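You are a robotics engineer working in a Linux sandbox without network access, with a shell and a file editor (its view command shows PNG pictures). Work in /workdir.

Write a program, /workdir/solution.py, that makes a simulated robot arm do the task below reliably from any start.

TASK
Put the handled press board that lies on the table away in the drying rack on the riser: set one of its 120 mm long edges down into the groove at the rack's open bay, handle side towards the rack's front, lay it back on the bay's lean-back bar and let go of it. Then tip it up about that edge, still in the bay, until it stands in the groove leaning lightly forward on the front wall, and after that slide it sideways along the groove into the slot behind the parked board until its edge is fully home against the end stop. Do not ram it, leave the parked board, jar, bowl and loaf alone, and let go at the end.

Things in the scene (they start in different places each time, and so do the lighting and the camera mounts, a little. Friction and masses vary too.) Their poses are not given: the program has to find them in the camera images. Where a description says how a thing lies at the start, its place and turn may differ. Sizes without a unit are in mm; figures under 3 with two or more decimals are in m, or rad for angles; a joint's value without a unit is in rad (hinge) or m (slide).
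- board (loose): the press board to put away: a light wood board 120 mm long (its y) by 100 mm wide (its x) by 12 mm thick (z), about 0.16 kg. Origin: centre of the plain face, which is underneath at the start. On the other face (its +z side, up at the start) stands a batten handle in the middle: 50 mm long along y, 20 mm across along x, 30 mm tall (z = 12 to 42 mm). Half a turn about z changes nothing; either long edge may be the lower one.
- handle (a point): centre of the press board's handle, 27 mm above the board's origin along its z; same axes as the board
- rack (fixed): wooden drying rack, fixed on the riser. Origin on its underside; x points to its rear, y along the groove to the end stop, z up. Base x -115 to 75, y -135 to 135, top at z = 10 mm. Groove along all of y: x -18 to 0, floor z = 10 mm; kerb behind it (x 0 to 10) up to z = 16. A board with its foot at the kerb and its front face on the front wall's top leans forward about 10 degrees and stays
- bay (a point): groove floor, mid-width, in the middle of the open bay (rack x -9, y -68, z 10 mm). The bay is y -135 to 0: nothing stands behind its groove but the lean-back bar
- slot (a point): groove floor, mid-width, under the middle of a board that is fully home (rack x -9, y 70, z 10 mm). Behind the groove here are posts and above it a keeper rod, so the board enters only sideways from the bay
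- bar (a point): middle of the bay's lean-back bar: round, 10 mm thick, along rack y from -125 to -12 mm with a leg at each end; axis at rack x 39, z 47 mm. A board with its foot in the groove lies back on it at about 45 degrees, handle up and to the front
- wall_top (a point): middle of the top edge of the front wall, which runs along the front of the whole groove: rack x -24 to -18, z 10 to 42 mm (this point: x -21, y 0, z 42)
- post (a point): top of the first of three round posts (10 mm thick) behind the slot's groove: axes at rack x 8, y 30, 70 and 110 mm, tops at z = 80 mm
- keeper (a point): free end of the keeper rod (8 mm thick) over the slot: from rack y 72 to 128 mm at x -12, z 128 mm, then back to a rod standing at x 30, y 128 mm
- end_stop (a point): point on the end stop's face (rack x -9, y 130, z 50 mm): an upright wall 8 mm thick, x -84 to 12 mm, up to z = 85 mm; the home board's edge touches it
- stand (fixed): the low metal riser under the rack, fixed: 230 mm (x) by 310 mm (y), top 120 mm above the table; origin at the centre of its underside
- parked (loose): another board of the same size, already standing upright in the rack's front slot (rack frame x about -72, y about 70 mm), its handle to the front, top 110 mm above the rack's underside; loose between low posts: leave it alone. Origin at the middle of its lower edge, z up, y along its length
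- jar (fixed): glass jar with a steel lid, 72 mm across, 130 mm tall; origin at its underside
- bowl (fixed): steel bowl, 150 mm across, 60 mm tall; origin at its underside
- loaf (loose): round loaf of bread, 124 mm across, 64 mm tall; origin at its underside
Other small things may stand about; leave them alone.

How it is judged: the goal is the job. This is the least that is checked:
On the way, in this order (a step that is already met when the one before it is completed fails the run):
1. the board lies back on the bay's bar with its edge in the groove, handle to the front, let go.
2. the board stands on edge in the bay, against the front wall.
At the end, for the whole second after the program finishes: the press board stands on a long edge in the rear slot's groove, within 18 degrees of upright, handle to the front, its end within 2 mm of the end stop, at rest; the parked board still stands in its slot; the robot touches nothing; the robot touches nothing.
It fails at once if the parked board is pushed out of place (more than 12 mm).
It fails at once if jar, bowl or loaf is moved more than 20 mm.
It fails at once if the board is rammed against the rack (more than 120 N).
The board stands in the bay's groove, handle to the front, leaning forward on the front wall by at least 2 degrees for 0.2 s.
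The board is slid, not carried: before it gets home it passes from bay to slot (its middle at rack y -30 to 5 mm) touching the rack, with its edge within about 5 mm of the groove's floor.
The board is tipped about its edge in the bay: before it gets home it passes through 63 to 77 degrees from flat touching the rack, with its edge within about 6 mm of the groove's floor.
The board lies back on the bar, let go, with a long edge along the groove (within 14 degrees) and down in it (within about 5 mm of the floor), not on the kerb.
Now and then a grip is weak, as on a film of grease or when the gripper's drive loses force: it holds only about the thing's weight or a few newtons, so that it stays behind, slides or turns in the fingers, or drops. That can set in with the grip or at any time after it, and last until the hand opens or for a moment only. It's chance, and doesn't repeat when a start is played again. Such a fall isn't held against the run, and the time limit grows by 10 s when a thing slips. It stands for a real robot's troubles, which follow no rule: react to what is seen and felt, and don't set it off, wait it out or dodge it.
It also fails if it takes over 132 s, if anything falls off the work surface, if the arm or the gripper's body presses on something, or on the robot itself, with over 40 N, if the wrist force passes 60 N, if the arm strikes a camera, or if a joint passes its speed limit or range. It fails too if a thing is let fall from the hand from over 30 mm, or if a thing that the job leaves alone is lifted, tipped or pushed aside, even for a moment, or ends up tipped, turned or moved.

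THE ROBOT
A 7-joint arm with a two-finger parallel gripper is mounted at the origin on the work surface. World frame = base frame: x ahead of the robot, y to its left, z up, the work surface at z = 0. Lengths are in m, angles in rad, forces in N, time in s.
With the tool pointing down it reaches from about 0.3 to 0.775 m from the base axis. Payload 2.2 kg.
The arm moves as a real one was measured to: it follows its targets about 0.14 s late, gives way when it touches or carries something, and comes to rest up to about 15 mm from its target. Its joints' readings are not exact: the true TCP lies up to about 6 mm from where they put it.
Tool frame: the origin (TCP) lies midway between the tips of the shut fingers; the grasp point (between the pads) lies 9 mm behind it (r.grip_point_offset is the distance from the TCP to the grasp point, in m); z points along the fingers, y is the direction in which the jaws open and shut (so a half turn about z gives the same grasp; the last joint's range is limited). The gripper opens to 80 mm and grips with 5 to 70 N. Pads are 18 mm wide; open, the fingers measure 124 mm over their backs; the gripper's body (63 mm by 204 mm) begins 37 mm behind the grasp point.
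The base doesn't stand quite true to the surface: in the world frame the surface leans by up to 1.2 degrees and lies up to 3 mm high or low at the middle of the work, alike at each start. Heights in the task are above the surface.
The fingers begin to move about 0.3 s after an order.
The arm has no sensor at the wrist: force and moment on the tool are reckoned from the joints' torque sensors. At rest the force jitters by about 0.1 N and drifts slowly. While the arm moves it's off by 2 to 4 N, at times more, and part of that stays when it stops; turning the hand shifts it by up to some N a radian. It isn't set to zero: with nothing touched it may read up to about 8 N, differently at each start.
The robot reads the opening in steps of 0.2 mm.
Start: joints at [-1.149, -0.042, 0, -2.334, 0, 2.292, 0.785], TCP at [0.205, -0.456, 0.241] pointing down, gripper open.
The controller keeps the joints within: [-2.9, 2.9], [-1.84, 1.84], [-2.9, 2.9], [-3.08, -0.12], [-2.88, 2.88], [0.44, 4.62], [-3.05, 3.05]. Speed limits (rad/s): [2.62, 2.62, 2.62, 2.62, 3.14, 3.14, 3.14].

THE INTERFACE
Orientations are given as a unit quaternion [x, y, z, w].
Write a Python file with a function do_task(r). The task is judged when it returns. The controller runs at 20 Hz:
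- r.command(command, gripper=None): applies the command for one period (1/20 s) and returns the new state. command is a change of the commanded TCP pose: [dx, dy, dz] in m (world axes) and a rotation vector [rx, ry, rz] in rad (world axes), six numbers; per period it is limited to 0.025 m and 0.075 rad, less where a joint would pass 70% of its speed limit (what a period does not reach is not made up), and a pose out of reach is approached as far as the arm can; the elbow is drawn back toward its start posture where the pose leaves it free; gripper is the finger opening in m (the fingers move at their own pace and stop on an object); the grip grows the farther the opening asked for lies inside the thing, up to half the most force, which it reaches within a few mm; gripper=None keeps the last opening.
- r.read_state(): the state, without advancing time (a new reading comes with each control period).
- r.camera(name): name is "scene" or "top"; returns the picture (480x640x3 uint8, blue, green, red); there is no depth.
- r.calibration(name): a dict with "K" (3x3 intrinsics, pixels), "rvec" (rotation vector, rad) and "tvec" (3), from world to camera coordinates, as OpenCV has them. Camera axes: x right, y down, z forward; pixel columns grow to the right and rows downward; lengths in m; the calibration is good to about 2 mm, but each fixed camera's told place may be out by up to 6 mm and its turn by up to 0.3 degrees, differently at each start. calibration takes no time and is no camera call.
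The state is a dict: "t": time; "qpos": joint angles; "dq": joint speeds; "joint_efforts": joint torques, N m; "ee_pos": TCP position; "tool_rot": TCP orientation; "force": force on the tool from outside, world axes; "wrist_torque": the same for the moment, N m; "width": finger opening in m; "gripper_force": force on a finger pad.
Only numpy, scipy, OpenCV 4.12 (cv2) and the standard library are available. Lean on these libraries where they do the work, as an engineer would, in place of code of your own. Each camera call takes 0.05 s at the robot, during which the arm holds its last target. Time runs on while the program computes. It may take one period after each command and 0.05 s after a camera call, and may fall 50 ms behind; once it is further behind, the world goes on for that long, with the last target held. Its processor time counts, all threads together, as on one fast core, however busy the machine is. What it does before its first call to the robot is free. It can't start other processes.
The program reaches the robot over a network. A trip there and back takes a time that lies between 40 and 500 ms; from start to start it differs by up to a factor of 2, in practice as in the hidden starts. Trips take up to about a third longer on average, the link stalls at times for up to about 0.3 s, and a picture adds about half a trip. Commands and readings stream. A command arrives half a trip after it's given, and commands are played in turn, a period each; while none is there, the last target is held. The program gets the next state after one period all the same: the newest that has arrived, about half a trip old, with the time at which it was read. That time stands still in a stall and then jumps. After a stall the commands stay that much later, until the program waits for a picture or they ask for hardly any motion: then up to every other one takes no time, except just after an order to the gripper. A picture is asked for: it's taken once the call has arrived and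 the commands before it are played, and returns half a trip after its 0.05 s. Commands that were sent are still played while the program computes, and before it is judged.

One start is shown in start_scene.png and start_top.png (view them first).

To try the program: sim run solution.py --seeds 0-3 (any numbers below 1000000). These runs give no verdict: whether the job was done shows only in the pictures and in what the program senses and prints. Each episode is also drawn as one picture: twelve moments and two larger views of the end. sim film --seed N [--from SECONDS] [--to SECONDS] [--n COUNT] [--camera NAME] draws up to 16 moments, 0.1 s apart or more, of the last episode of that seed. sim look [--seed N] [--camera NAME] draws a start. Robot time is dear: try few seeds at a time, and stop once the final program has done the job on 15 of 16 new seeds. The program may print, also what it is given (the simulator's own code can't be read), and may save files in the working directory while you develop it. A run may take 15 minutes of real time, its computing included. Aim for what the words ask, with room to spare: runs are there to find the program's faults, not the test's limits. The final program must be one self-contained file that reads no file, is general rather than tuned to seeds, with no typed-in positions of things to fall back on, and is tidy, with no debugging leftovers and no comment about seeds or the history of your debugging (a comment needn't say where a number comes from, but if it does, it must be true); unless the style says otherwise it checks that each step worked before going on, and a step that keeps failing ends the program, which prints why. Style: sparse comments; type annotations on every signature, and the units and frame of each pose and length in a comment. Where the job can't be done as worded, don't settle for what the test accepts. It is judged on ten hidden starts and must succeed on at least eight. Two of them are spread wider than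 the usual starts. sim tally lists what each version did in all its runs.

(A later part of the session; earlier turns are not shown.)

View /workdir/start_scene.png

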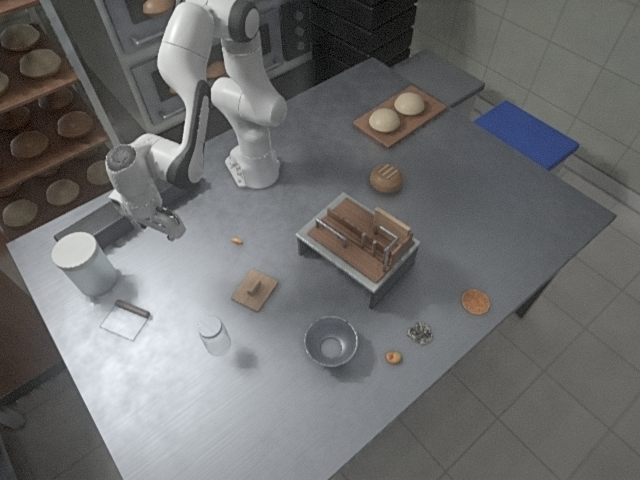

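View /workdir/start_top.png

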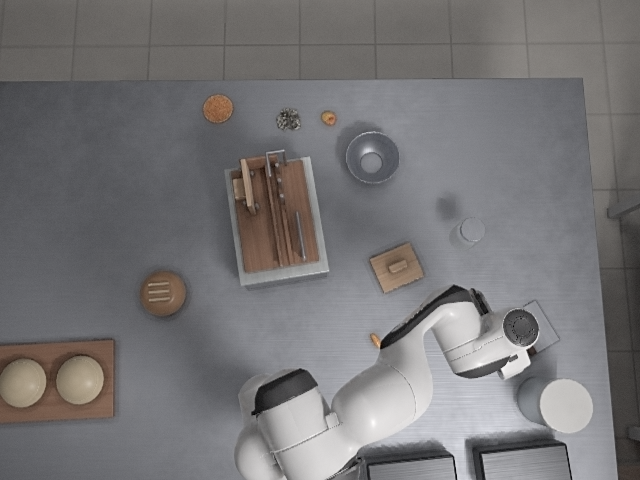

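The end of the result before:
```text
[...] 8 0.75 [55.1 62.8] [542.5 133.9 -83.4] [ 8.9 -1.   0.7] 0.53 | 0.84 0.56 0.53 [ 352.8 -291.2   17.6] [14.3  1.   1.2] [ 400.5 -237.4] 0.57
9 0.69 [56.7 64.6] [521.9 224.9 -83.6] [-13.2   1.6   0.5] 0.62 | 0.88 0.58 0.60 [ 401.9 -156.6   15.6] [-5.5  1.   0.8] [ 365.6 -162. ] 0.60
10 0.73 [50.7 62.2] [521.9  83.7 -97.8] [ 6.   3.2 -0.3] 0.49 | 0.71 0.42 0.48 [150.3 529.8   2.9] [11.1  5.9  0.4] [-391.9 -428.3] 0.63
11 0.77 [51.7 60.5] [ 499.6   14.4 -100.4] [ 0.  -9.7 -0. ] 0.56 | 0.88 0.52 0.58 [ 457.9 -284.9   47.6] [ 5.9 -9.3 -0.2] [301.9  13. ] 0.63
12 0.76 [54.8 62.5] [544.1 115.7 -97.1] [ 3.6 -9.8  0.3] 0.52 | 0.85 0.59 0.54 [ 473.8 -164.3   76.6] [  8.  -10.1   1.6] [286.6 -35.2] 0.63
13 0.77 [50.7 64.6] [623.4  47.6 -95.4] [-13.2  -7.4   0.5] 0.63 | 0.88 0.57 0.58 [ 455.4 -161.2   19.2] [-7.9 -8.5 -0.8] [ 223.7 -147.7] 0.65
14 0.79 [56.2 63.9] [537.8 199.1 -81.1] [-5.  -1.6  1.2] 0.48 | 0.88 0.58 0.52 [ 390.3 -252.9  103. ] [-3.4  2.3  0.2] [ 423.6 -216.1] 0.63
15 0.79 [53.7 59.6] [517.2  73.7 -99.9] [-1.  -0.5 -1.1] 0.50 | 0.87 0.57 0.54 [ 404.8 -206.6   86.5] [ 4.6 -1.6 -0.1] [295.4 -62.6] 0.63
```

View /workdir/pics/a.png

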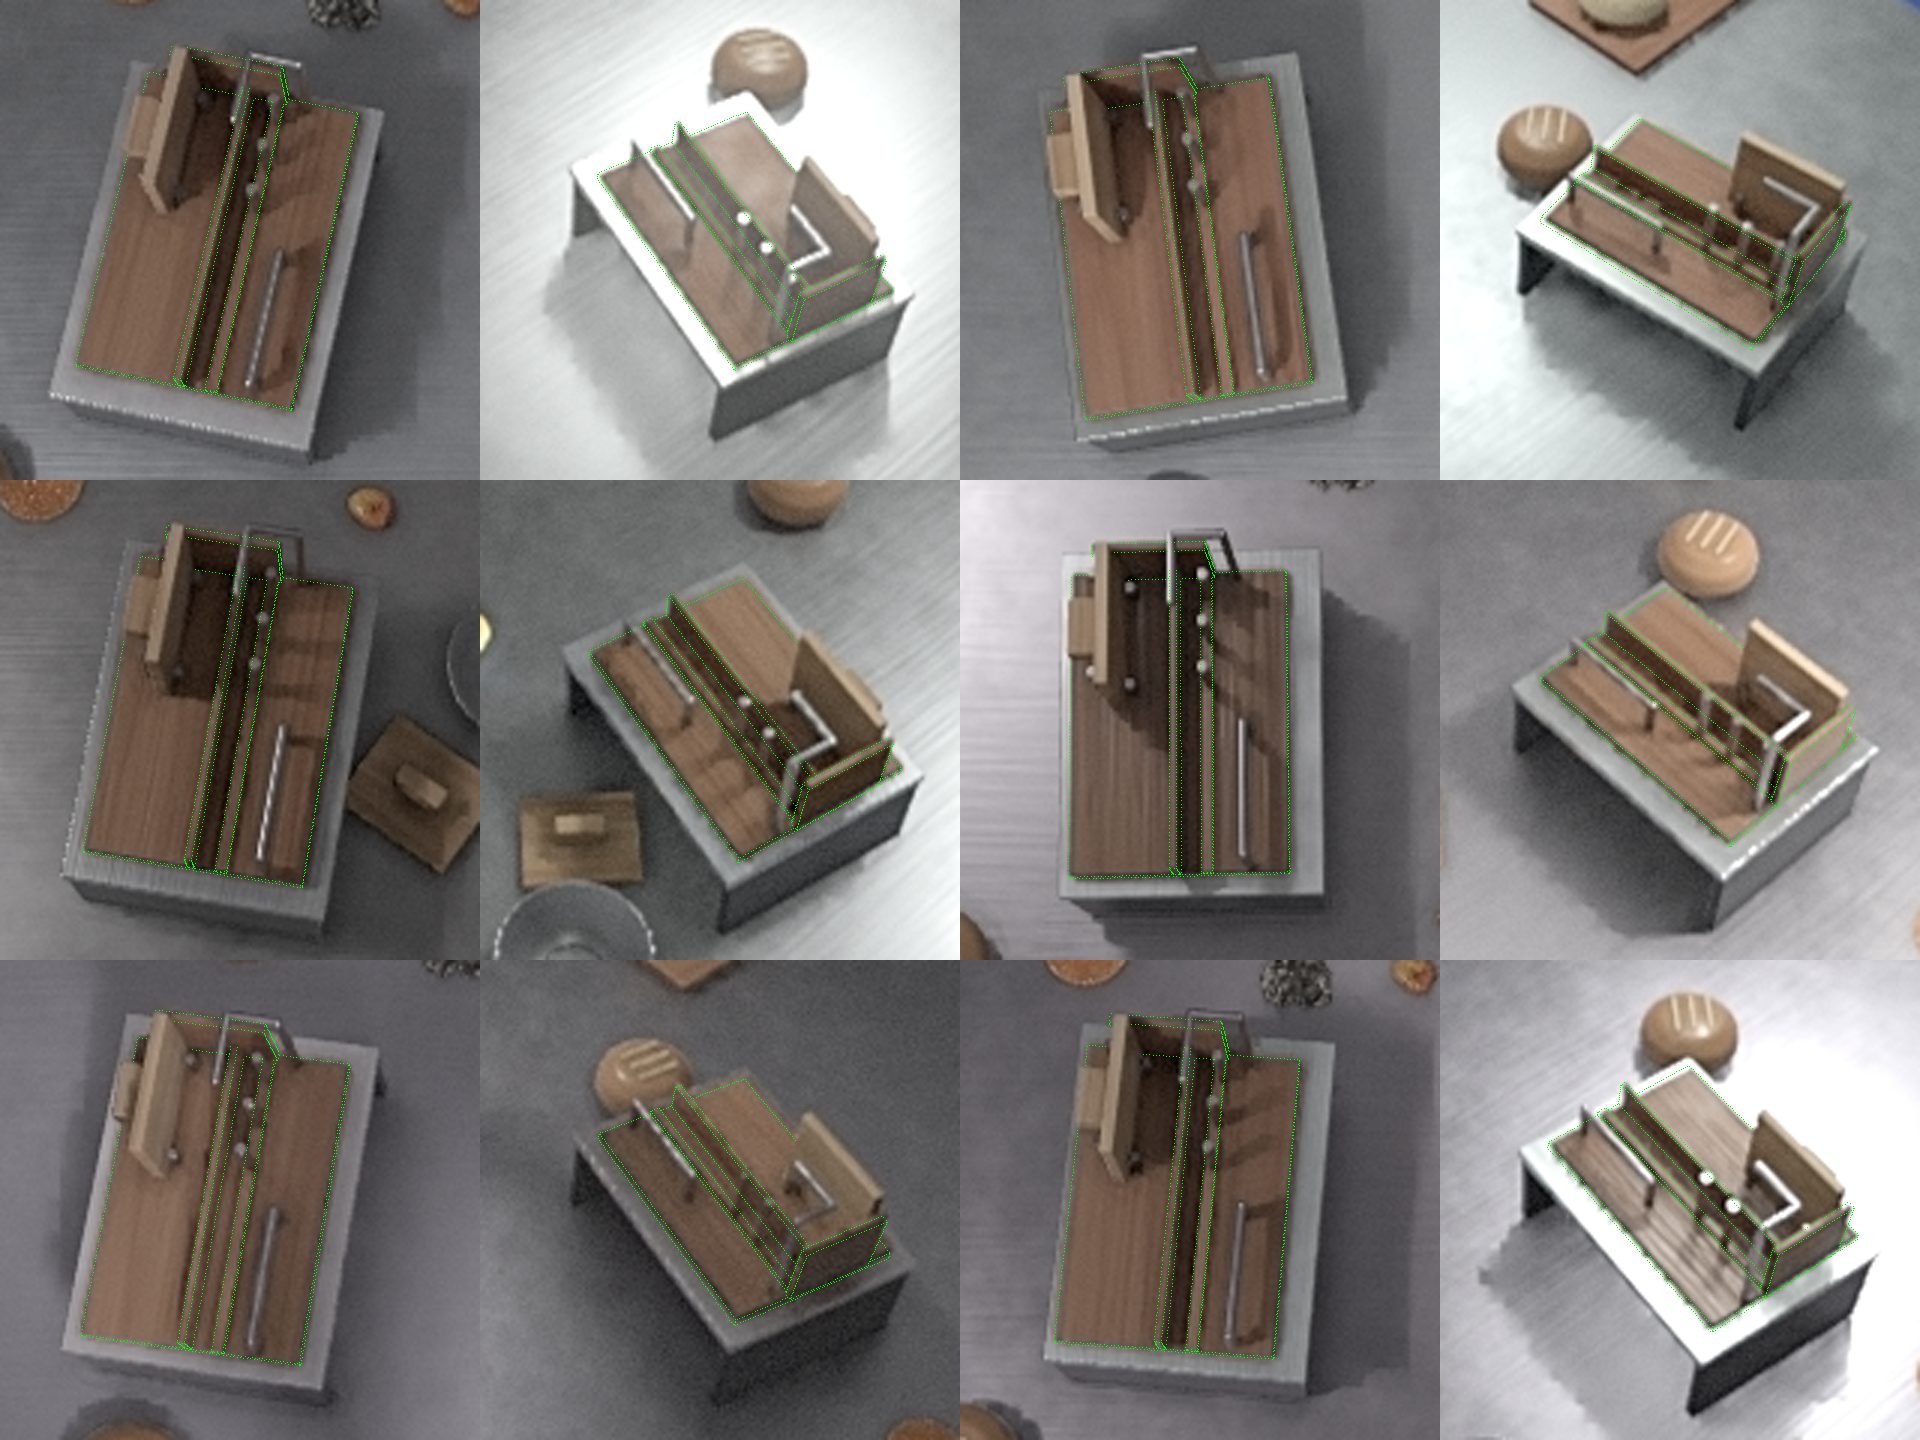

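```bash
cd /workdir; cat > exp1.py <<'E'
import numpy as np, pickle
from scipy.spatial.transform import Rotation as Ro
def do_task(r):
    log=[]; s=r.read_state(); S={'p':s['ee_pos'].copy(),'R':Ro.from_quat(s['tool_rot']),'s':s}
    def step(p,R,g=None,tag=''):
        s=r.command(np.r_[p-S['p'],(R*S['R'].inv()).as_rotvec()],g); S.update(p=p,R=R,s=s)
        log.append((tag,p.copy(),R.as_quat(),s))
    def move(p,R,T,g=None,tag='',smooth=True):
        p0,R0=S['p'],S['R']; w=(R*R0.inv()).as_rotvec(); n=int(T*20)
        for i in range(1,n+1):
            u=i/n; u=u*u*(3-2*u) if smooth else u
            step(p0+(p-p0)*u,Ro.from_rotvec(w*u)*R0,g,tag)
    def hold(T,tag=''): move(S['p'],S['R'],T,None,tag)
    yaw=np.radians(-87.2); Rr=Ro.from_euler('z',yaw); o=np.array([.538,.1046,.12])
    W=lambda *p:o+Rr.apply(np.array(p)/1e3)
    R=Rr*Ro.from_euler('x',np.pi)
    move(S['p']+[0,0,.08],S['R'],.8,0.0)
    move(W(-60,-110,150),R,2.5,tag='go'); hold(1.5,'h1')
    move(W(-60,-110,40),R,1.5,tag='dn'); hold(1.5,'h2')
    im=[r.camera('top'),r.camera('scene')]
    f0=S['s']['force'].copy()
    for i in range(160):
        step(S['p']+[0,0,-.0005],R,tag='tz')
        if S['s']['force'][2]-f0[2]>10: break
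    hold(1.2,'h3')
    move(S['p']+[0,0,S['s']['ee_pos'][2]-S['p'][2]+.016],R,.8,tag='up'); hold(1.2,'h4')
    f0=S['s']['force'].copy()
    for i in range(160):
        step(S['p']+Rr.apply([.0005,0,0]),R,tag='tx')
        if Rr.inv().apply(S['s']['force']-f0)[0]<-10: break
    hold(1.2,'h5')
    move(S['p']+Rr.apply([-.03,0,0]),R,1,tag='bk'); hold(1,'h6')
    move(W(-60,-110,150),R,1.5); hold(1,'h7')
    for d in ([.003,0,0],[.003,0,0],[-.003,0,0],[-.003,0,0],[0,0,.003],[0,0,-.003],[0,.003,0],[0,-.003,0]):
        move(S['p']+d,R,.1); hold(.9,'s')
    pickle.dump((log,im),open('/workdir/data/e1.pkl','wb'))
E
sim run exp1.py --seeds 3; python3 -c "import matplotlib" ; cat > p1.py <<'E'
import pickle,numpy as np,cv2
from scipy.spatial.transform import Rotation as Ro
np.set_printoptions(precision=1,suppress=True,linewidth=200)
log,im=pickle.load(open('data/e1.pkl','rb'))
Rr=Ro.from_euler('z',np.radians(-87.2)).inv(); o=np.array([.538,.1046,.12])
for i,(tag,p,q,s) in enumerate(log):
    if i%4==0: print(i,tag,f"{s['t']:.2f}",Rr.apply(p-o)*1e3,Rr.apply(s['ee_pos']-o)*1e3,np.degrees((Ro.from_quat(s['tool_rot'])*Ro.from_quat(q).inv()).as_rotvec()),Rr.apply(s['force']))
cv2.imwrite('pics/a.png',cv2.resize(np.hstack([im[0][60:400,150:490],im[1][20:360,200:540]]),None,fx=2.5,fy=2.5,interpolation=cv2.INTER_CUBIC))
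E
python3 p1.py
```

View /workdir/pics/a.png

```text
seed 3: ran (36.57 s)
  peaks (forces smoothed over 0.04 s; joint_speed as a share of its limit): {'wrist_N': 21.22, 'joint_speed': 0.34}
seed 3 drawn, picture: /workdir/pics/film_17_3.png
1 run
0  0.00 [ 543.8 -360.3  122.3] [ 543.8 -360.3  121.4] [0. 0. 0.] [-0.8  1.1  1.8]
4  0.06 [ 543.8 -360.3  140. ] [ 543.8 -360.3  121.4] [0. 0. 0.] [-0.7  1.   1.7]
8  0.26 [ 543.8 -360.3  168.9] [ 543.8 -360.3  121.5] [-0.  0.  0.] [-0.9  1.   1.8]
12  0.46 [ 543.8 -360.3  194.1] [ 543.9 -360.2  121.9] [0. 0. 0.] [-0.8  0.7  1.3]
16 go 0.64 [ 543.1 -360.   201.4] [ 544.6 -360.   131. ] [0.3 0.1 0. ] [ 0.1  0.7 -1.4]
20 go 0.85 [ 526.9 -353.2  200. ] [ 545.9 -359.5  160.4] [0.3 0.1 0.6] [ 0.3  0.3 -1.6]
24 go 1.04 [ 492.2 -338.8  197. ] [ 545.2 -359.7  185.5] [0.  0.  1.8] [ 0.8  1.4 -1.4]
28 go 1.26 [ 442.6 -318.3  192.8] [ 544.  -359.8  196. ] [-0.1 -0.   3.6] [ 0.8  0.2 -1.3]
32 go 1.45 [ 381.9 -293.1  187.6] [ 536.2 -353.3  194.6] [0.2 0.2 5.7] [1.9 0.1 0.5]
36 go 1.65 [ 313.8 -264.9  181.8] [ 505.9 -335.8  190.4] [0.8 0.7 7.2] [ 1.  -0.9 -0.9]
40 go 1.86 [ 241.9 -235.1  175.7] [ 453.1 -309.8  187.8] [1.1 0.8 8. ] [ 2.4  1.2 -0.5]
44 go 2.03 [ 170.1 -205.4  169.6] [ 398.1 -285.1  184.8] [1.1 0.7 8.8] [ 1.3  0.5 -0.8]
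48 go 2.25 [ 101.9 -177.1  163.8] [ 321.  -253.1  179.2] [1.  0.7 8.7] [1.4 0.3 0.1]
52 go 2.45 [  41.2 -152.   158.6] [ 245.8 -224.3  173.6] [0.7 0.7 8.3] [ 1.2  1.  -1.4]
56 go 2.65 [  -8.4 -131.4  154.4] [ 171.6 -198.5  168. ] [0.3 0.8 7.4] [ 1.9  0.1 -0.5]
60 go 2.82 [ -43.1 -117.   151.4] [ 115.1 -183.   162.7] [-0.5  0.6  6.5] [ 2.2  1.6 -0.7]
64 go 3.03 [ -59.3 -110.3  150.1] [  51.5 -163.4  160.9] [-2.  -0.5  4.6] [ 0.7  1.3 -0.6]
68 h1 3.25 [ -60. -110.  150.] [  -3.5 -142.2  157.2] [-1.3 -1.   2.4] [ 2.3  0.2 -0.5]
72 h1 3.45 [ -60. -110.  150.] [ -37.4 -126.5  153.4] [-0.7 -0.7  1.1] [1.2 0.8 0.3]
76 h1 3.63 [ -60. -110.  150.] [ -54.3 -117.8  150.3] [-0.3 -0.3  0.6] [ 1.1 -0.1 -1.6]
80 h1 3.87 [ -60. -110.  150.] [ -56.7 -114.9  148.9] [0.1 0.1 0.4] [ 0.1 -1.  -0.4]
84 h1 4.06 [ -60. -110.  150.] [ -56.2 -114.8  149.6] [0.1 0.1 0.4] [-0.4 -0.4 -0.5]
88 h1 4.25 [ -60. -110.  150.] [ -56.7 -114.9  150.1] [0.2 0.1 0.4] [-0.5 -0.3 -0.2]
92 h1 4.45 [ -60. -110.  150.] [ -56.9 -114.9  150.2] [0.2 0.1 0.4] [ 0.1 -0.8  0.1]
96 dn 4.66 [ -60.  -110.   149.6] [ -57.  -114.8  150. ] [0.3 0.2 0.4] [-0.2 -1.   0.3]
100 dn 4.84 [ -60.  -110.   141.9] [ -57.1 -114.7  149.9] [0.4 0.2 0.4] [-0.5 -1.   0.6]
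104 dn 5.03 [ -60.  -110.   126.2] [ -57.2 -114.7  149.9] [0.4 0.2 0.4] [-0.3 -1.1  0.2]
108 dn 5.24 [ -60.  -110.   105.9] [ -57.4 -114.5  149.6] [0.4 0.2 0.4] [-0.8 -0.7  0.2]
112 dn 5.43 [ -60.  -110.    84.1] [ -58.3 -112.5  145.8] [0.5 0.2 0.5] [0.2 0.2 1.3]
116 dn 5.59 [ -60.  -110.    63.8] [ -58.8 -110.6  135.9] [0.6 0.1 0.4] [-0.3  2.2  1.2]
120 dn 5.85 [ -60.  -110.    48.1] [ -58.7 -110.   109.4] [0.6 0.2 0.4] [0.8 1.2 0.8]
124 dn 6.06 [ -60.  -110.    40.4] [ -58.6 -110.    86.3] [0.6 0.3 0.4] [-1.1  0.7  2.2]
128 h2 6.27 [ -60. -110.   40.] [ -58.6 -109.9   65.2] [0.5 0.4 0.4] [0.1 1.5 1.9]
132 h2 6.45 [ -60. -110.   40.] [ -58.7 -109.7   50.5] [0.6 0.5 0.4] [0.3 0.8 2. ]
136 h2 6.64 [ -60. -110.   40.] [ -58.9 -109.5   41.9] [0.6 0.6 0.4] [-1.1  1.2  2.5]
140 h2 6.86 [ -60. -110.   40.] [ -59.1 -109.5   40.6] [0.6 0.7 0.4] [-0.8  0.8  3. ]
144 h2 7.03 [ -60. -110.   40.] [ -59.2 -109.5   40.6] [0.6 0.7 0.4] [-0.5  0.6  2.8]
148 h2 7.22 [ -60. -110.   40.] [ -59.3 -109.5   40.6] [0.6 0.7 0.4] [-0.3  0.8  2.8]
152 h2 7.44 [ -60. -110.   40.] [ -59.2 -109.5   40.6] [0.6 0.7 0.4] [-0.4  0.6  2.8]
156 tz 9.00 [ -60.  -110.    39.5] [ -59.3 -109.4   40.6] [0.6 0.7 0.4] [-0.3  0.9  2.4]
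160 tz 9.17 [ -60.  -110.    37.5] [ -59.2 -109.4   40.6] [0.6 0.7 0.4] [-0.4  0.7  2.4]
164 tz 9.40 [ -60.  -110.    35.5] [ -59.3 -109.5   40.6] [0.6 0.7 0.4] [-0.3  0.7  2.5]
168 tz 9.59 [ -60.  -110.    33.5] [ -59.1 -109.2   40.7] [0.6 0.6 0.4] [-0.4  0.6  2.6]
172 tz 9.79 [ -60.  -110.    31.5] [ -59.3 -109.    39.9] [0.6 0.6 0.4] [-0.4  0.8  2.5]
176 tz 9.98 [ -60.  -110.    29.5] [ -59.3 -108.9   38. ] [0.6 0.6 0.4] [-0.2  0.8  2.9]
180 tz 10.19 [ -60.  -110.    27.5] [ -59.3 -108.9   35.6] [0.6 0.6 0.4] [-0.3  1.   2.4]
184 tz 10.38 [ -60.  -110.    25.5] [ -59.3 -108.8   33.7] [0.6 0.6 0.4] [0.4 0.5 1.2]
188 tz 10.57 [ -60.  -110.    23.5] [ -59.3 -108.8   31.9] [0.6 0.6 0.4] [-0.4 -0.1  1.5]
192 tz 10.80 [ -60.  -110.    21.5] [ -59.4 -108.7   29.5] [0.6 0.6 0.4] [0.2 0.6 1.3]
196 tz 10.99 [ -60.  -110.    19.5] [ -59.3 -108.7   27.7] [0.6 0.6 0.4] [-0.1  0.7  1.6]
200 tz 11.13 [ -60.  -110.    17.5] [ -59.4 -108.7   26.3] [0.6 0.6 0.4] [0.1 1.1 1.5]
204 tz 11.39 [ -60.  -110.    15.5] [ -59.4 -108.6   23.7] [0.6 0.6 0.4] [0.5 0.6 0.9]
208 tz 11.61 [ -60.  -110.    13.5] [ -59.4 -108.6   21.7] [0.6 0.6 0.4] [-0.2  0.3  0.3]
212 tz 11.81 [ -60.  -110.    11.5] [ -59.4 -108.6   19.8] [0.6 0.6 0.4] [ 0.2 -0.1  0.1]
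216 tz 11.97 [ -60.  -110.     9.5] [ -59.4 -108.6   18.2] [0.6 0.6 0.4] [-0.   0.9  0.3]
220 tz 12.18 [ -60.  -110.     7.5] [ -59.4 -108.5   16.1] [0.6 0.6 0.4] [-0.1  1.3  0.3]
224 tz 12.37 [ -60.  -110.     5.5] [ -59.4 -108.5   15.7] [0.6 0.6 0.4] [ 1.  -2.1  5.7]
228 tz 12.59 [ -60.  -110.     3.5] [ -59.4 -108.5   15.6] [0.6 0.6 0.4] [ 0.8 -2.7  6.7]
232 tz 12.77 [ -60.  -110.     1.5] [ -59.4 -108.5   15.6] [0.6 0.5 0.4] [ 1.5 -4.   9.4]
236 tz 12.96 [ -60.  -110.    -0.5] [ -59.4 -108.5   15.5] [0.6 0.5 0.4] [ 1.7 -5.3 11.8]
240 h3 13.19 [ -60.  -110.    -1.5] [ -59.4 -108.5   15.4] [0.6 0.5 0.4] [ 2.3 -7.  14.9]
244 h3 13.39 [ -60.  -110.    -1.5] [ -59.4 -108.5   15.4] [0.6 0.4 0.3] [ 2.5 -8.2 17.1]
248 h3 13.57 [ -60.  -110.    -1.5] [ -59.4 -108.5   15.4] [0.6 0.4 0.3] [ 2.4 -8.6 18.6]
252 h3 13.79 [ -60.  -110.    -1.5] [ -59.4 -108.5   15.3] [0.6 0.3 0.3] [ 2.4 -8.6 18.9]
256 h3 13.95 [ -60.  -110.    -1.5] [ -59.4 -108.5   15.4] [0.6 0.3 0.3] [ 2.4 -8.5 18.8]
260 h3 14.18 [ -60.  -110.    -1.5] [ -59.4 -108.5   15.4] [0.6 0.3 0.3] [ 2.3 -8.7 18.8]
264 up 14.40 [ -60.  -110.    -0.1] [ -59.4 -108.5   15.4] [0.6 0.3 0.3] [ 2.5 -8.6 18.7]
268 up 14.59 [ -60.  -110.     8.9] [ -59.4 -108.5   15.4] [0.6 0.3 0.4] [ 2.2 -8.6 18.8]
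272 up 14.78 [ -60.  -110.    20.9] [ -59.4 -108.5   15.3] [0.6 0.3 0.4] [ 2.4 -8.7 18.7]
276 up 14.97 [ -60.  -110.    29.9] [ -59.4 -108.5   15.4] [0.6 0.3 0.4] [ 2.  -7.9 15.9]
280 h4 15.19 [ -60.  -110.    31.3] [ -59.4 -108.4   15.6] [0.6 0.3 0.4] [ 1.2 -4.6  7.7]
284 h4 15.39 [ -60.  -110.    31.3] [ -59.4 -108.4   15.8] [0.5 0.3 0.4] [-0.3  0.5 -0.1]
288 h4 15.58 [ -60.  -110.    31.3] [ -59.4 -108.2   18.4] [0.5 0.3 0.4] [-0.2  0.7 -1.7]
292 h4 15.80 [ -60.  -110.    31.3] [ -59.5 -107.7   22.3] [0.6 0.2 0.4] [ 0.4  3.  -0.2]
296 h4 16.00 [ -60.  -110.    31.3] [ -59.5 -107.7   22.6] [0.6 0.2 0.4] [ 0.6  2.9 -0.2]
300 h4 16.17 [ -60.  -110.    31.3] [ -59.5 -107.7   22.7] [0.6 0.2 0.4] [ 0.6  2.9 -0.3]
304 tx 16.38 [ -59.  -110.    31.3] [ -59.4 -107.7   22.6] [0.6 0.2 0.4] [ 0.7  2.8 -0.2]
308 tx 16.59 [ -57.  -110.    31.3] [ -59.5 -107.7   22.6] [0.6 0.2 0.4] [ 0.6  2.7 -0.2]
312 tx 16.79 [ -55.  -110.    31.3] [ -59.5 -107.7   22.6] [0.5 0.2 0.4] [ 0.6  2.6 -0.3]
316 tx 17.00 [ -53.  -110.    31.3] [ -58.7 -107.5   22.6] [0.5 0.2 0.3] [-0.3  2.4  0.2]
320 tx 17.20 [ -51.  -110.    31.3] [ -57.2 -107.1   22.6] [0.5 0.2 0.1] [-1.3  2.9  0.8]
324 tx 17.40 [ -49.  -110.    31.3] [ -55.7 -106.7   22.6] [ 0.5  0.2 -0.1] [-1.8  1.5  1.3]
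328 tx 17.60 [ -47.  -110.    31.3] [ -54.4 -106.4   22.5] [ 0.5  0.2 -0.3] [-1.5  2.   0.8]
332 tx 17.80 [ -45.  -110.    31.3] [ -53.  -106.    22.5] [ 0.5  0.2 -0.5] [-1.8  1.9  1. ]
336 tx 18.01 [ -43.  -110.    31.3] [ -51.6 -105.7   22.5] [ 0.5  0.2 -0.6] [-1.9  1.9  0.8]
340 tx 18.19 [ -41.  -110.    31.3] [ -50.4 -105.4   22.5] [ 0.5  0.3 -0.8] [-0.2  2.5  1. ]
344 tx 18.39 [ -39.  -110.    31.3] [ -49.  -105.    22.7] [ 0.4  0.3 -1. ] [0.2 2.8 1.3]
348 tx 18.61 [ -37.  -110.    31.3] [ -47.5 -104.6   22.8] [ 0.4  0.3 -1. ] [0.1 2.9 0.5]
352 tx 18.80 [ -35.  -110.    31.3] [ -46.1 -104.2   22.9] [ 0.4  0.3 -1. ] [-0.7  2.6 -0. ]
356 tx 18.98 [ -33.  -110.    31.3] [ -44.7 -103.9   23. ] [ 0.4  0.3 -1. ] [-0.8  2.   0. ]
360 tx 19.18 [ -31.  -110.    31.3] [ -43.3 -103.6   23.1] [ 0.4  0.3 -1. ] [-0.3  1.8 -0. ]
364 tx 19.40 [ -29.  -110.    31.3] [ -41.8 -103.2   23.2] [ 0.4  0.3 -0.9] [0.1 1.2 0.9]
368 tx 19.60 [ -27.  -110.    31.3] [ -40.2 -103.2   23.2] [ 0.4  0.3 -0.9] [0.3 1.  0.3]
372 tx 19.77 [ -25.  -110.    31.3] [ -38.5 -103.2   23.2] [ 0.4  0.3 -0.9] [0.1 1.8 0.9]
376 tx 19.98 [ -23.  -110.    31.3] [ -36.4 -103.2   23.2] [ 0.4  0.3 -0.9] [-4.2  2.   1.1]
380 tx 20.20 [ -21.  -110.    31.3] [ -36.3 -103.2   23.2] [ 0.4  0.3 -0.9] [-4.4  2.   0.8]
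384 tx 20.38 [ -19.  -110.    31.3] [ -36.4 -103.2   23.2] [ 0.4  0.3 -0.8] [-5.   1.5  0.9]
388 tx 20.60 [ -17.  -110.    31.3] [ -36.3 -103.3   23.2] [ 0.4  0.3 -0.7] [-6.1  1.8  0.4]
392 tx 20.80 [ -15.  -110.    31.3] [ -36.3 -103.3   23.2] [ 0.4  0.3 -0.7] [-7.4  1.7  0.3]
396 tx 21.00 [ -13.  -110.    31.3] [ -36.2 -103.3   23.2] [ 0.4  0.3 -0.6] [-8.6  1.9 -0. ]
400 h5 21.16 [ -11.5 -110.    31.3] [ -36.2 -103.3   23.2] [ 0.4  0.3 -0.5] [-9.5  1.8 -0.2]
404 h5 21.40 [ -11.5 -110.    31.3] [ -36.2 -103.3   23.2] [ 0.4  0.3 -0.5] [-10.6   1.9  -0.2]
408 h5 21.60 [ -11.5 -110.    31.3] [ -36.2 -103.3   23.2] [ 0.4  0.3 -0.4] [-12.1   1.8  -0.5]
412 h5 21.80 [ -11.5 -110.    31.3] [ -36.1 -103.3   23.2] [ 0.4  0.3 -0.4] [-12.4   1.9  -0.4]
416 h5 21.99 [ -11.5 -110.    31.3] [ -36.2 -103.3   23.2] [ 0.4  0.3 -0.4] [-12.4   1.9  -0.4]
420 h5 22.17 [ -11.5 -110.    31.3] [ -36.2 -103.3   23.2] [ 0.4  0.3 -0.4] [-12.3   1.9  -0.4]
424 bk 22.38 [ -11.7 -110.    31.3] [ -36.2 -103.3   23.2] [ 0.4  0.3 -0.4] [-12.4   1.8  -0.3]
428 bk 22.58 [ -16.2 -110.    31.3] [ -36.2 -103.3   23.2] [ 0.4  0.3 -0.4] [-12.3   2.   -0.3]
432 bk 22.80 [ -24.3 -110.    31.3] [ -36.2 -103.3   23.2] [ 0.4  0.3 -0.4] [-12.3   2.   -0.2]
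436 bk 22.98 [ -33.  -110.    31.3] [ -36.2 -103.3   23.2] [ 0.4  0.3 -0.4] [-10.9   2.6  -0.1]
440 bk 23.20 [ -39.7 -110.    31.3] [ -36.4 -103.4   23.2] [ 0.4  0.3 -0.4] [-7.7  3.1  0. ]
444 h6 23.33 [ -41.5 -110.    31.3] [ -36.5 -103.4   23.2] [ 0.4  0.3 -0.3] [-4.5  3.6  0.5]
448 h6 23.61 [ -41.5 -110.    31.3] [ -38.1 -103.8   23.3] [ 0.4  0.3 -0.1] [0.1 2.5 0.4]
452 h6 23.76 [ -41.5 -110.    31.3] [ -41.2 -104.6   23.3] [0.4 0.3 0.3] [-0.2  1.4  1. ]
456 h6 24.00 [ -41.5 -110.    31.3] [ -43.1 -105.2   23.3] [0.4 0.3 0.5] [0.4 0.8 1.4]
460 h6 24.20 [ -41.5 -110.    31.3] [ -43.1 -105.2   23.2] [0.4 0.3 0.5] [0.2 0.8 1.4]
464  24.41 [ -41.6 -110.    31.7] [ -43.1 -105.2   23.3] [0.4 0.3 0.5] [0.1 0.8 1.4]
468  24.55 [ -42.9 -110.    40.1] [ -43.1 -105.2   23.3] [0.4 0.3 0.5] [0.2 0.6 1.3]
472  24.76 [ -45.5 -110.    57. ] [ -43.1 -105.2   23.3] [0.4 0.3 0.5] [0.3 0.6 1.4]
476  24.95 [ -48.9 -110.    78.9] [ -43.2 -105.1   23.6] [0.4 0.3 0.5] [-0.   0.9  1.1]
480  25.17 [ -52.6 -110.   102.5] [ -43.  -106.3   30.2] [0.4 0.5 0.5] [-0.3  1.  -0.4]
484  25.40 [ -56.  -110.   124.4] [ -45.2 -106.6   50.4] [0.4 0.5 0.5] [ 0.4  0.4 -1. ]
488  25.56 [ -58.6 -110.   141.2] [ -47.5 -106.3   68.4] [0.4 0.5 0.5] [ 0.2  1.4 -2.1]
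492  25.74 [ -59.9 -110.   149.6] [ -50.2 -106.    90.4] [0.4 0.5 0.5] [-0.   0.6 -0.7]
496 h7 25.98 [ -60. -110.  150.] [ -53.9 -106.   116.7] [0.4 0.4 0.6] [ 0.1  2.1 -2.8]
500 h7 26.21 [ -60. -110.  150.] [ -56.8 -106.2  135.4] [0.4 0.3 0.6] [ 0.1  0.9 -1.3]
504 h7 26.38 [ -60. -110.  150.] [ -57.7 -106.2  141.3] [0.5 0.2 0.6] [ 0.3  0.9 -0.8]
508 h7 26.59 [ -60. -110.  150.] [ -57.8 -106.3  141.7] [0.5 0.2 0.6] [-0.   1.3 -1.1]
512 h7 26.79 [ -60. -110.  150.] [ -57.9 -106.4  141.7] [0.5 0.2 0.6] [ 0.4  1.1 -1.2]
516 s 26.98 [ -59.9 -107.   150. ] [ -58.1 -106.5  141.7] [0.5 0.2 0.6] [ 0.5  1.4 -0.8]
520 s 27.19 [ -59.9 -107.   150. ] [ -58.3 -106.5  141.7] [0.5 0.2 0.6] [ 0.7  1.5 -0.9]
524 s 27.40 [ -59.9 -107.   150. ] [ -58.5 -106.5  141.7] [0.5 0.2 0.6] [ 0.8  1.3 -1.2]
528 s 27.58 [ -59.9 -107.   150. ] [ -58.6 -105.9  142.4] [0.5 0.1 0.6] [ 0.7  0.7 -1.8]
532 s 27.81 [ -59.9 -107.   150. ] [ -58.7 -105.8  142.6] [0.5 0.1 0.6] [ 1.1  0.5 -1.9]
536 s 27.96 [ -59.7 -104.   150. ] [ -58.7 -105.8  142.6] [0.5 0.1 0.6] [ 1.2  0.6 -1.7]
540 s 28.18 [ -59.7 -104.   150. ] [ -58.7 -105.8  142.6] [0.5 0.1 0.6] [ 1.1  0.6 -1.8]
544 s 28.39 [ -59.7 -104.   150. ] [ -58.7 -105.6  142.8] [0.5 0.1 0.6] [ 0.9  0.6 -2. ]
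548 s 28.59 [ -59.7 -104.   150. ] [ -58.5 -104.4  144. ] [ 0.6 -0.1  0.5] [ 0.3  0.8 -1.7]
552 s 28.80 [ -59.7 -104.   150. ] [ -58.4 -104.2  144.3] [ 0.6 -0.1  0.5] [ 0.1  0.9 -1.5]
556 s 29.00 [ -59.9 -107.   150. ] [ -58.4 -104.2  144.2] [ 0.6 -0.1  0.5] [-0.   1.  -1.7]
560 s 29.16 [ -59.9 -107.   150. ] [ -58.4 -104.2  144.2] [ 0.6 -0.1  0.5] [ 0.   1.  -1.8]
564 s 29.38 [ -59.9 -107.   150. ] [ -58.4 -104.4  144.2] [ 0.6 -0.   0.5] [ 0.1  1.2 -1.3]
568 s 29.57 [ -59.9 -107.   150. ] [ -59.  -104.9  144.1] [0.5 0.1 0.6] [ 0.   2.3 -0.9]
572 s 29.78 [ -59.9 -107.   150. ] [ -59.2 -105.   144.1] [0.5 0.1 0.6] [-0.   2.5 -0.6]
576 s 29.98 [ -60. -110.  150.] [ -59.1 -105.   144. ] [0.6 0.1 0.6] [ 0.   2.4 -0.5]
580 s 30.21 [ -60. -110.  150.] [ -59.1 -105.   144. ] [0.6 0.1 0.6] [ 0.1  2.4 -0.3]
584 s 30.33 [ -60. -110.  150.] [ -59.1 -105.   144.1] [0.6 0.1 0.6] [ 0.1  2.4 -0.5]
588 s 30.57 [ -60. -110.  150.] [ -59.8 -105.7  143.9] [0.5 0.2 0.6] [ 0.5  2.  -0.7]
592 s 30.80 [ -60. -110.  150.] [ -60.  -105.8  143.9] [0.5 0.2 0.6] [ 0.3  2.1 -0.6]
596 s 31.00 [ -60. -110.  153.] [ -60.  -105.8  143.8] [0.5 0.2 0.6] [ 0.3  2.2 -0.5]
600 s 31.20 [ -60. -110.  153.] [ -60.  -105.8  143.9] [0.5 0.2 0.6] [ 0.2  2.2 -0.4]
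604 s 31.38 [ -60. -110.  153.] [ -60.  -105.9  143.8] [0.5 0.2 0.6] [ 0.2  2.2 -0.5]
608 s 31.60 [ -60. -110.  153.] [ -59.9 -106.2  143.7] [0.5 0.3 0.6] [ 0.   2.1 -0.2]
612 s 31.77 [ -60. -110.  153.] [ -59.9 -106.2  143.7] [0.5 0.3 0.6] [ 0.1  2.1 -0.2]
616 s 32.01 [ -60. -110.  150.] [ -59.9 -106.2  143.7] [0.5 0.3 0.6] [ 0.   2.2 -0.3]
620 s 32.14 [ -60. -110.  150.] [ -59.9 -106.2  143.7] [0.5 0.3 0.6] [ 0.1  2.1 -0.3]
624 s 32.38 [ -60. -110.  150.] [ -59.9 -106.2  143.7] [0.5 0.3 0.6] [ 0.1  2.2 -0.5]
628 s 32.60 [ -60. -110.  150.] [ -59.9 -106.2  143.7] [0.5 0.3 0.6] [ 0.2  2.1 -0.3]
632 s 32.80 [ -60. -110.  150.] [ -59.9 -106.3  143.7] [0.5 0.3 0.6] [ 0.3  2.  -0.3]
636 s 33.00 [ -63.  -109.9  150. ] [ -59.9 -106.2  143.7] [0.5 0.3 0.6] [ 0.2  2.1 -0.2]
640 s 33.19 [ -63.  -109.9  150. ] [ -59.9 -106.3  143.7] [0.5 0.3 0.6] [ 0.2  2.  -0.4]
644 s 33.37 [ -63.  -109.9  150. ] [ -60.1 -106.3  143.7] [0.5 0.3 0.6] [ 0.6  2.  -0.2]
648 s 33.58 [ -63.  -109.9  150. ] [ -61.9 -106.9  143.7] [0.5 0.3 0.6] [ 1.3  1.6 -0.6]
652 s 33.80 [ -63.  -109.9  150. ] [ -62.5 -107.1  143.7] [0.5 0.3 0.6] [ 0.7  1.4 -1. ]
656 s 33.99 [ -60. -110.  150.] [ -62.5 -107.1  143.7] [0.5 0.3 0.6] [ 0.6  1.3 -1.1]
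660 s 34.18 [ -60. -110.  150.] [ -62.5 -107.1  143.7] [0.5 0.3 0.6] [ 0.7  1.4 -1. ]
664 s 34.39 [ -60. -110.  150.] [ -62.3 -107.   143.7] [0.5 0.3 0.6] [ 0.3  1.  -0.6]
668 s 34.56 [ -60. -110.  150.] [ -61.  -106.6  143.7] [0.5 0.3 0.4] [-0.3  1.6 -1.2]
672 s 34.78 [ -60. -110.  150.] [ -60.7 -106.5  143.7] [0.5 0.3 0.3] [-0.4  1.6 -1.6]
Traceback (most recent call last):
  File "<string>", line 1, in <module>
    import matplotlib
ModuleNotFoundError: No module named 'matplotlib'
```

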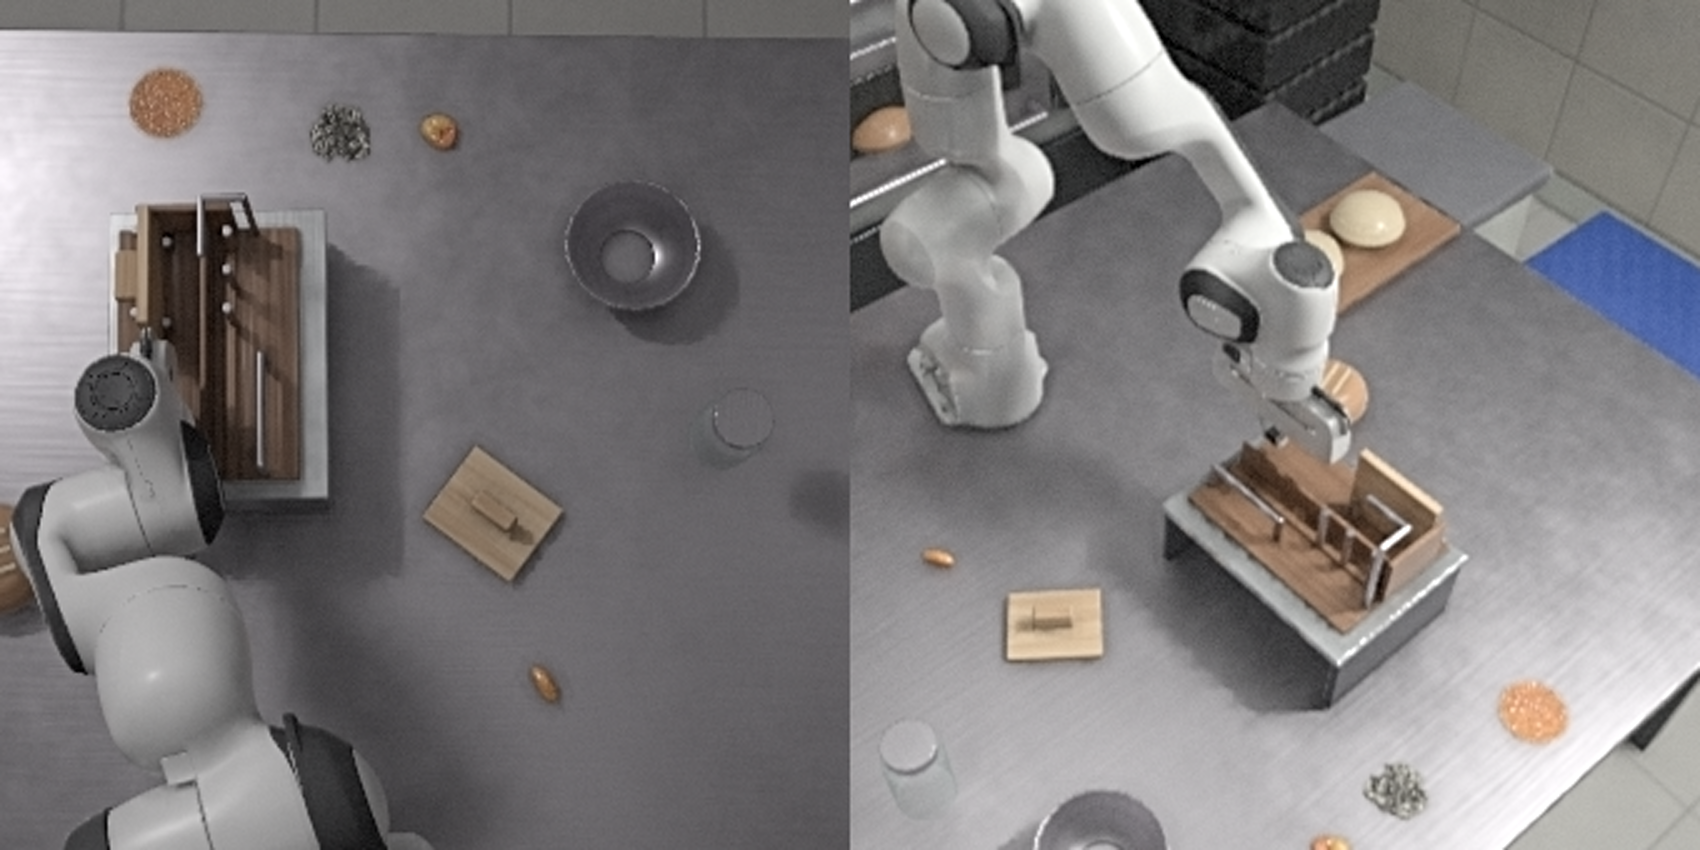

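```bash
cd /workdir; cat > kin.py <<'E'
import numpy as np
from scipy.spatial.transform import Rotation as Ro
DH=[(0,.333,0),(0,0,-1),(0,.316,1),(.0825,0,1),(-.0825,.384,-1),(0,0,1),(.088,.107,1)]
def fk(q):
    T=np.eye(4);O=[];Z=[]
    for (a,d,al),t in zip(DH,q):
        ca,sa=(1,0) if al==0 else (0,al); c,s=np.cos(t),np.sin(t)
        T=T@np.array([[c,-s,0,a],[s*ca,c*ca,-sa,-d*sa],[s*sa,c*sa,ca,d*ca],[0,0,0,1]]);O.append(T[:3,3]);Z.append(T[:3,2])
    E=np.eye(4);E[:3,:3]=Ro.from_euler('z',-np.pi/4).as_matrix();E[2,3]=.1122
    T=T@E;O=np.array(O);Z=np.array(Z)
    return T,np.vstack([np.cross(Z,T[:3,3]-O).T,Z.T])
E
cat > p2.py <<'E'
import pickle;from kin import *
np.set_printoptions(precision=2,suppress=True,linewidth=220)
log,im=pickle.load(open('data/e1.pkl','rb'))
print((fk(log[0][3]['qpos'])[0][:3,3]-log[0][3]['ee_pos'])*1e3,(fk(log[300][3]['qpos'])[0][:3,3]-log[300][3]['ee_pos'])*1e3)
Kq=np.diag([40,30,50,25,35,25,10.]);Kx=np.diag([400,400,400,15,15,15.])
for i in list(range(60,220,8))+list(range(290,380,8))+list(range(450,670,12)):
    tag,p,q,_=log[i-13]; s=log[i][3]; T,J=fk(s['qpos'])
    e=np.r_[p-s['ee_pos'],(Ro.from_quat(q)*Ro.from_quat(s['tool_rot']).inv()).as_rotvec()]
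    dq=np.linalg.pinv(J)@e
    print(i,tag,(J.T@Kx@J+Kq)@dq,(log[i+2][3]['qpos']-log[i-2][3]['qpos'])*500, s['qpos'][2].round(3))
E
python3 p2.py
```

```text
[-0. -0.  0.] [ 0. -0. -0.]
60 go [-0.74 -0.66 -1.39  0.19  0.34  0.19  0.15] [ 54.96   6.61  53.4   10.24  17.14  15.87 118.22] 0.528
68 go [-1.91  1.51 -1.69  0.35 -0.11  0.09 -0.11] [ 20.97  48.17  21.97  33.43 -14.11  14.96  72.89] 0.69
76 go [-0.42  0.84  0.43  1.66 -0.15  0.49  0.31] [ 18.37  24.01  -9.83  12.36 -15.68   3.8   23.34] 0.711
84 h1 [ 0.08  0.35  0.77  1.43 -0.26  0.53  0.33] [ 21.1    3.32 -20.51  -0.    -7.92   0.44   6.16] 0.618
92 h1 [-0.05  0.42  0.62  1.26 -0.36  0.55  0.34] [ 20.81   3.76 -20.39  -0.01  -7.32   0.92   5.56] 0.537
100 h1 [-0.04  0.3   0.59  1.26 -0.42  0.57  0.35] [ 17.29   2.41 -16.92  -0.01  -5.62   0.57   4.34] 0.465
108 h1 [-0.05  0.19  0.53  1.25 -0.46  0.52  0.35] [ 15.41   4.14 -14.75   0.01  -5.62   3.45   4.48] 0.402
116 dn [-0.04  1.17  0.57 -0.83 -0.53  0.24  0.35] [ 11.49  17.74 -10.07  -8.76  -7.72  24.87   5.95] 0.359
124 dn [ 0.14 -0.81  0.38  0.68 -0.43 -0.    0.34] [ 7.11 16.61 -6.72 -6.34 -7.06 21.88  5.24] 0.313
132 dn [ 0.22 -0.36  0.33  0.17 -0.62  0.21  0.37] [  9.54  17.6  -10.07  -2.18  -6.69  17.92   4.7 ] 0.276
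140 h2 [ 0.18 -0.09  0.22 -0.19 -0.8   0.4   0.41] [ 7.77  0.02 -7.56 -0.01 -0.    0.18  0.12] 0.239
148 h2 [ 0.14 -0.07  0.18 -0.21 -0.8   0.38  0.41] [ 5.72  0.   -5.71 -0.01 -0.03  0.    0.01] 0.211
156 h2 [ 0.14 -0.05  0.18 -0.22 -0.81  0.38  0.41] [ 19.72   0.01 -19.7   -0.01  -0.14   0.01   0.18] 0.15
164 h2 [ 0.15 -0.06  0.18 -0.21 -0.81  0.38  0.41] [ 0.81 -0.01 -0.91 -0.01 -0.18  0.19  0.06] 0.15
172 tz [ 0.17  0.31  0.2  -0.54 -0.79  0.31  0.41] [ 4.89  2.35 -4.88 -0.14 -0.56  2.64  0.49] 0.137
180 tz [ 0.19  0.24  0.18 -0.53 -0.8   0.31  0.41] [ 4.47  3.05 -4.52 -0.25 -0.45  3.24  0.29] 0.12
188 tz [ 0.21  0.31  0.16 -0.59 -0.82  0.32  0.41] [ 3.87  2.78 -3.93 -0.34 -0.32  3.12  0.22] 0.106
196 tz [ 0.23  0.26  0.13 -0.57 -0.82  0.31  0.41] [ 2.52  2.15 -2.57 -0.18 -0.16  2.36  0.14] 0.093
204 tz [ 0.25  0.28  0.11 -0.6  -0.84  0.31  0.42] [ 2.44  2.46 -2.4  -0.16 -0.12  2.58  0.09] 0.082
212 tz [ 0.27  0.3   0.08 -0.62 -0.84  0.31  0.42] [ 2.22  2.55 -2.22 -0.24 -0.08  2.76  0.05] 0.072
290 up [ 0.28 -2.58  0.15  0.94 -0.65 -0.43  0.36] [ 0.63 -4.8  -0.69  0.39  0.01 -4.1  -0.01] 0.027
298 h4 [ 0.27 -2.23  0.15  0.73 -0.64 -0.45  0.36] [ 0.37 -0.01 -0.42  0.02 -0.01 -0.02 -0.01] 0.025
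306 h4 [ 0.27 -2.23  0.15  0.74 -0.64 -0.44  0.36] [ 0.46  0.   -0.4  -0.01 -0.01  0.01 -0.02] 0.023
314 h4 [ 0.31 -2.23  0.2   0.74 -0.64 -0.44  0.36] [ 0.07 -0.02 -0.91 -0.01 -0.   -0.09  0.01] 0.022
322 tx [ 0.32 -2.26  0.22  0.49 -0.71 -0.47  0.18] [-0.02 -0.02 -1.58  0.01  0.03 -0.12  0.01] 0.015
330 tx [ 0.16 -2.28  0.07  0.2  -0.79 -0.52  0.01] [-0.01 -0.01 -1.53 -0.   -0.02 -0.11 -0.01] 0.009
338 tx [-0.02 -2.29 -0.1  -0.1  -0.88 -0.57 -0.17] [ 0.   -0.08 -1.36 -0.    0.01 -0.15  0.01] 0.003
346 tx [-0.22 -2.25 -0.3  -0.41 -0.92 -0.61 -0.32] [ 0.02 -0.19 -1.66 -0.   -0.09 -0.26 -1.06] -0.002
354 tx [-0.4  -2.18 -0.48 -0.73 -0.93 -0.66 -0.34] [-0.02 -0.16 -1.49  0.    0.   -0.24 -1.64] -0.009
362 tx [-0.66 -2.14 -0.75 -1.03 -0.93 -0.69 -0.35] [ 0.02 -0.18 -1.78 -0.04  0.02 -0.22 -2.03] -0.015
370 tx [-0.82 -2.14 -0.92 -1.13 -0.93 -0.69 -0.34] [-1.09 -0.53 -0.66 -0.67  0.    0.01 -1.81] -0.021
378 tx [-1.07 -2.12 -1.18 -1.21 -0.95 -0.69 -0.36] [-0.02 -0.04  0.01 -0.02 -0.01 -0.01 -0.29] -0.022
450 bk [-0.71 -2.14 -0.83 -0.71 -0.69 -0.57  0.13] [-0.01  0.01  3.46 -0.    0.    0.02 -0.  ] -0.005
462 h6 [-0.12 -2.15 -0.23 -0.23 -0.56 -0.46  0.38] [ 0.01 -0.02 -0.01  0.01  0.01 -0.04  0.  ] 0.002
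474 h6 [-0.12 -2.13 -0.23 -0.25 -0.56 -0.46  0.38] [-0.   -0.38  0.02 -0.    0.02 -0.26  0.01] 0.002
486  [ 0.06 -0.8   0.21 -0.58 -0.49 -0.05  0.4 ] [ -0.01 -19.1    2.22   6.56   0.03 -25.32   2.47] 0.009
498  [ 0.39 -1.36  0.72  0.12 -0.23 -0.28  0.4 ] [  2.32 -14.99   0.63  10.98  -0.01 -24.98   2.99] 0.021
510 h7 [ 0.47 -2.09  0.83  1.04 -0.17 -0.48  0.4 ] [ 0.15 -0.01 -0.01  0.01 -0.03 -0.04  0.17] 0.021
522 h7 [ 0.34 -2.09  0.68  1.04 -0.2  -0.48  0.4 ] [ 0.14 -0.    0.    0.06  0.01 -0.01  0.11] 0.021
534 s [ 0.09 -1.71  0.43  1.34 -0.28 -0.37  0.38] [ 0.    0.    0.01  0.02 -0.03  0.    0.  ] 0.021
546 s [ 0.19 -1.48  0.53  0.97 -0.28 -0.51  0.37] [-0.02 -0.01 -0.66  1.49  0.   -0.2  -0.02] 0.02
558 s [ 0.08 -1.14  0.42  1.36 -0.34 -0.35  0.34] [ 0.14  0.01 -0.16  0.02  0.01 -0.01 -0.01] 0.019
570 s [ 0.06 -1.4   0.41  0.84 -0.32 -0.44  0.38] [ 0.25 -0.   -0.03  0.    0.   -0.08  0.06] 0.019
582 s [ 0.06 -1.4   0.42  0.84 -0.33 -0.44  0.38] [ 0.13 -0.02 -0.1   0.01 -0.01 -0.03 -0.  ] 0.018
594 s [ 0.06 -1.66  0.41  0.33 -0.32 -0.53  0.38] [ 0.02 -0.   -0.08 -0.02  0.    0.02 -0.01] 0.017
606 s [ 0.06 -1.72  0.41  0.43 -0.33 -0.43  0.38] [ 0.19 -0.02 -0.22  0.04  0.01 -0.84  0.01] 0.017
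618 s [ 0.05 -2.42  0.41  1.08 -0.34 -0.5   0.38] [ 0.07  0.01 -0.07 -0.   -0.02  0.    0.  ] 0.016
630 s [ 0.05 -1.73  0.41  0.46 -0.35 -0.4   0.38] [ 0.1   0.   -0.09  0.   -0.   -0.01  0.01] 0.015
642 s [ 0.04 -1.73  0.41  0.45 -0.36 -0.4   0.38] [ 0.25  0.   -0.04  0.02  0.01  0.    0.29] 0.014
654 s [ 0.07 -1.67  0.44  0.71 -0.35 -0.31  0.39] [-0.02  0.    0.    0.02 -0.03 -0.   -0.01] 0.015
666 s [ 0.29 -1.67  0.67  0.72 -0.34 -0.31  0.36] [ 0.01 -0.   -1.51  0.01  0.   -0.    0.01] 0.013
```

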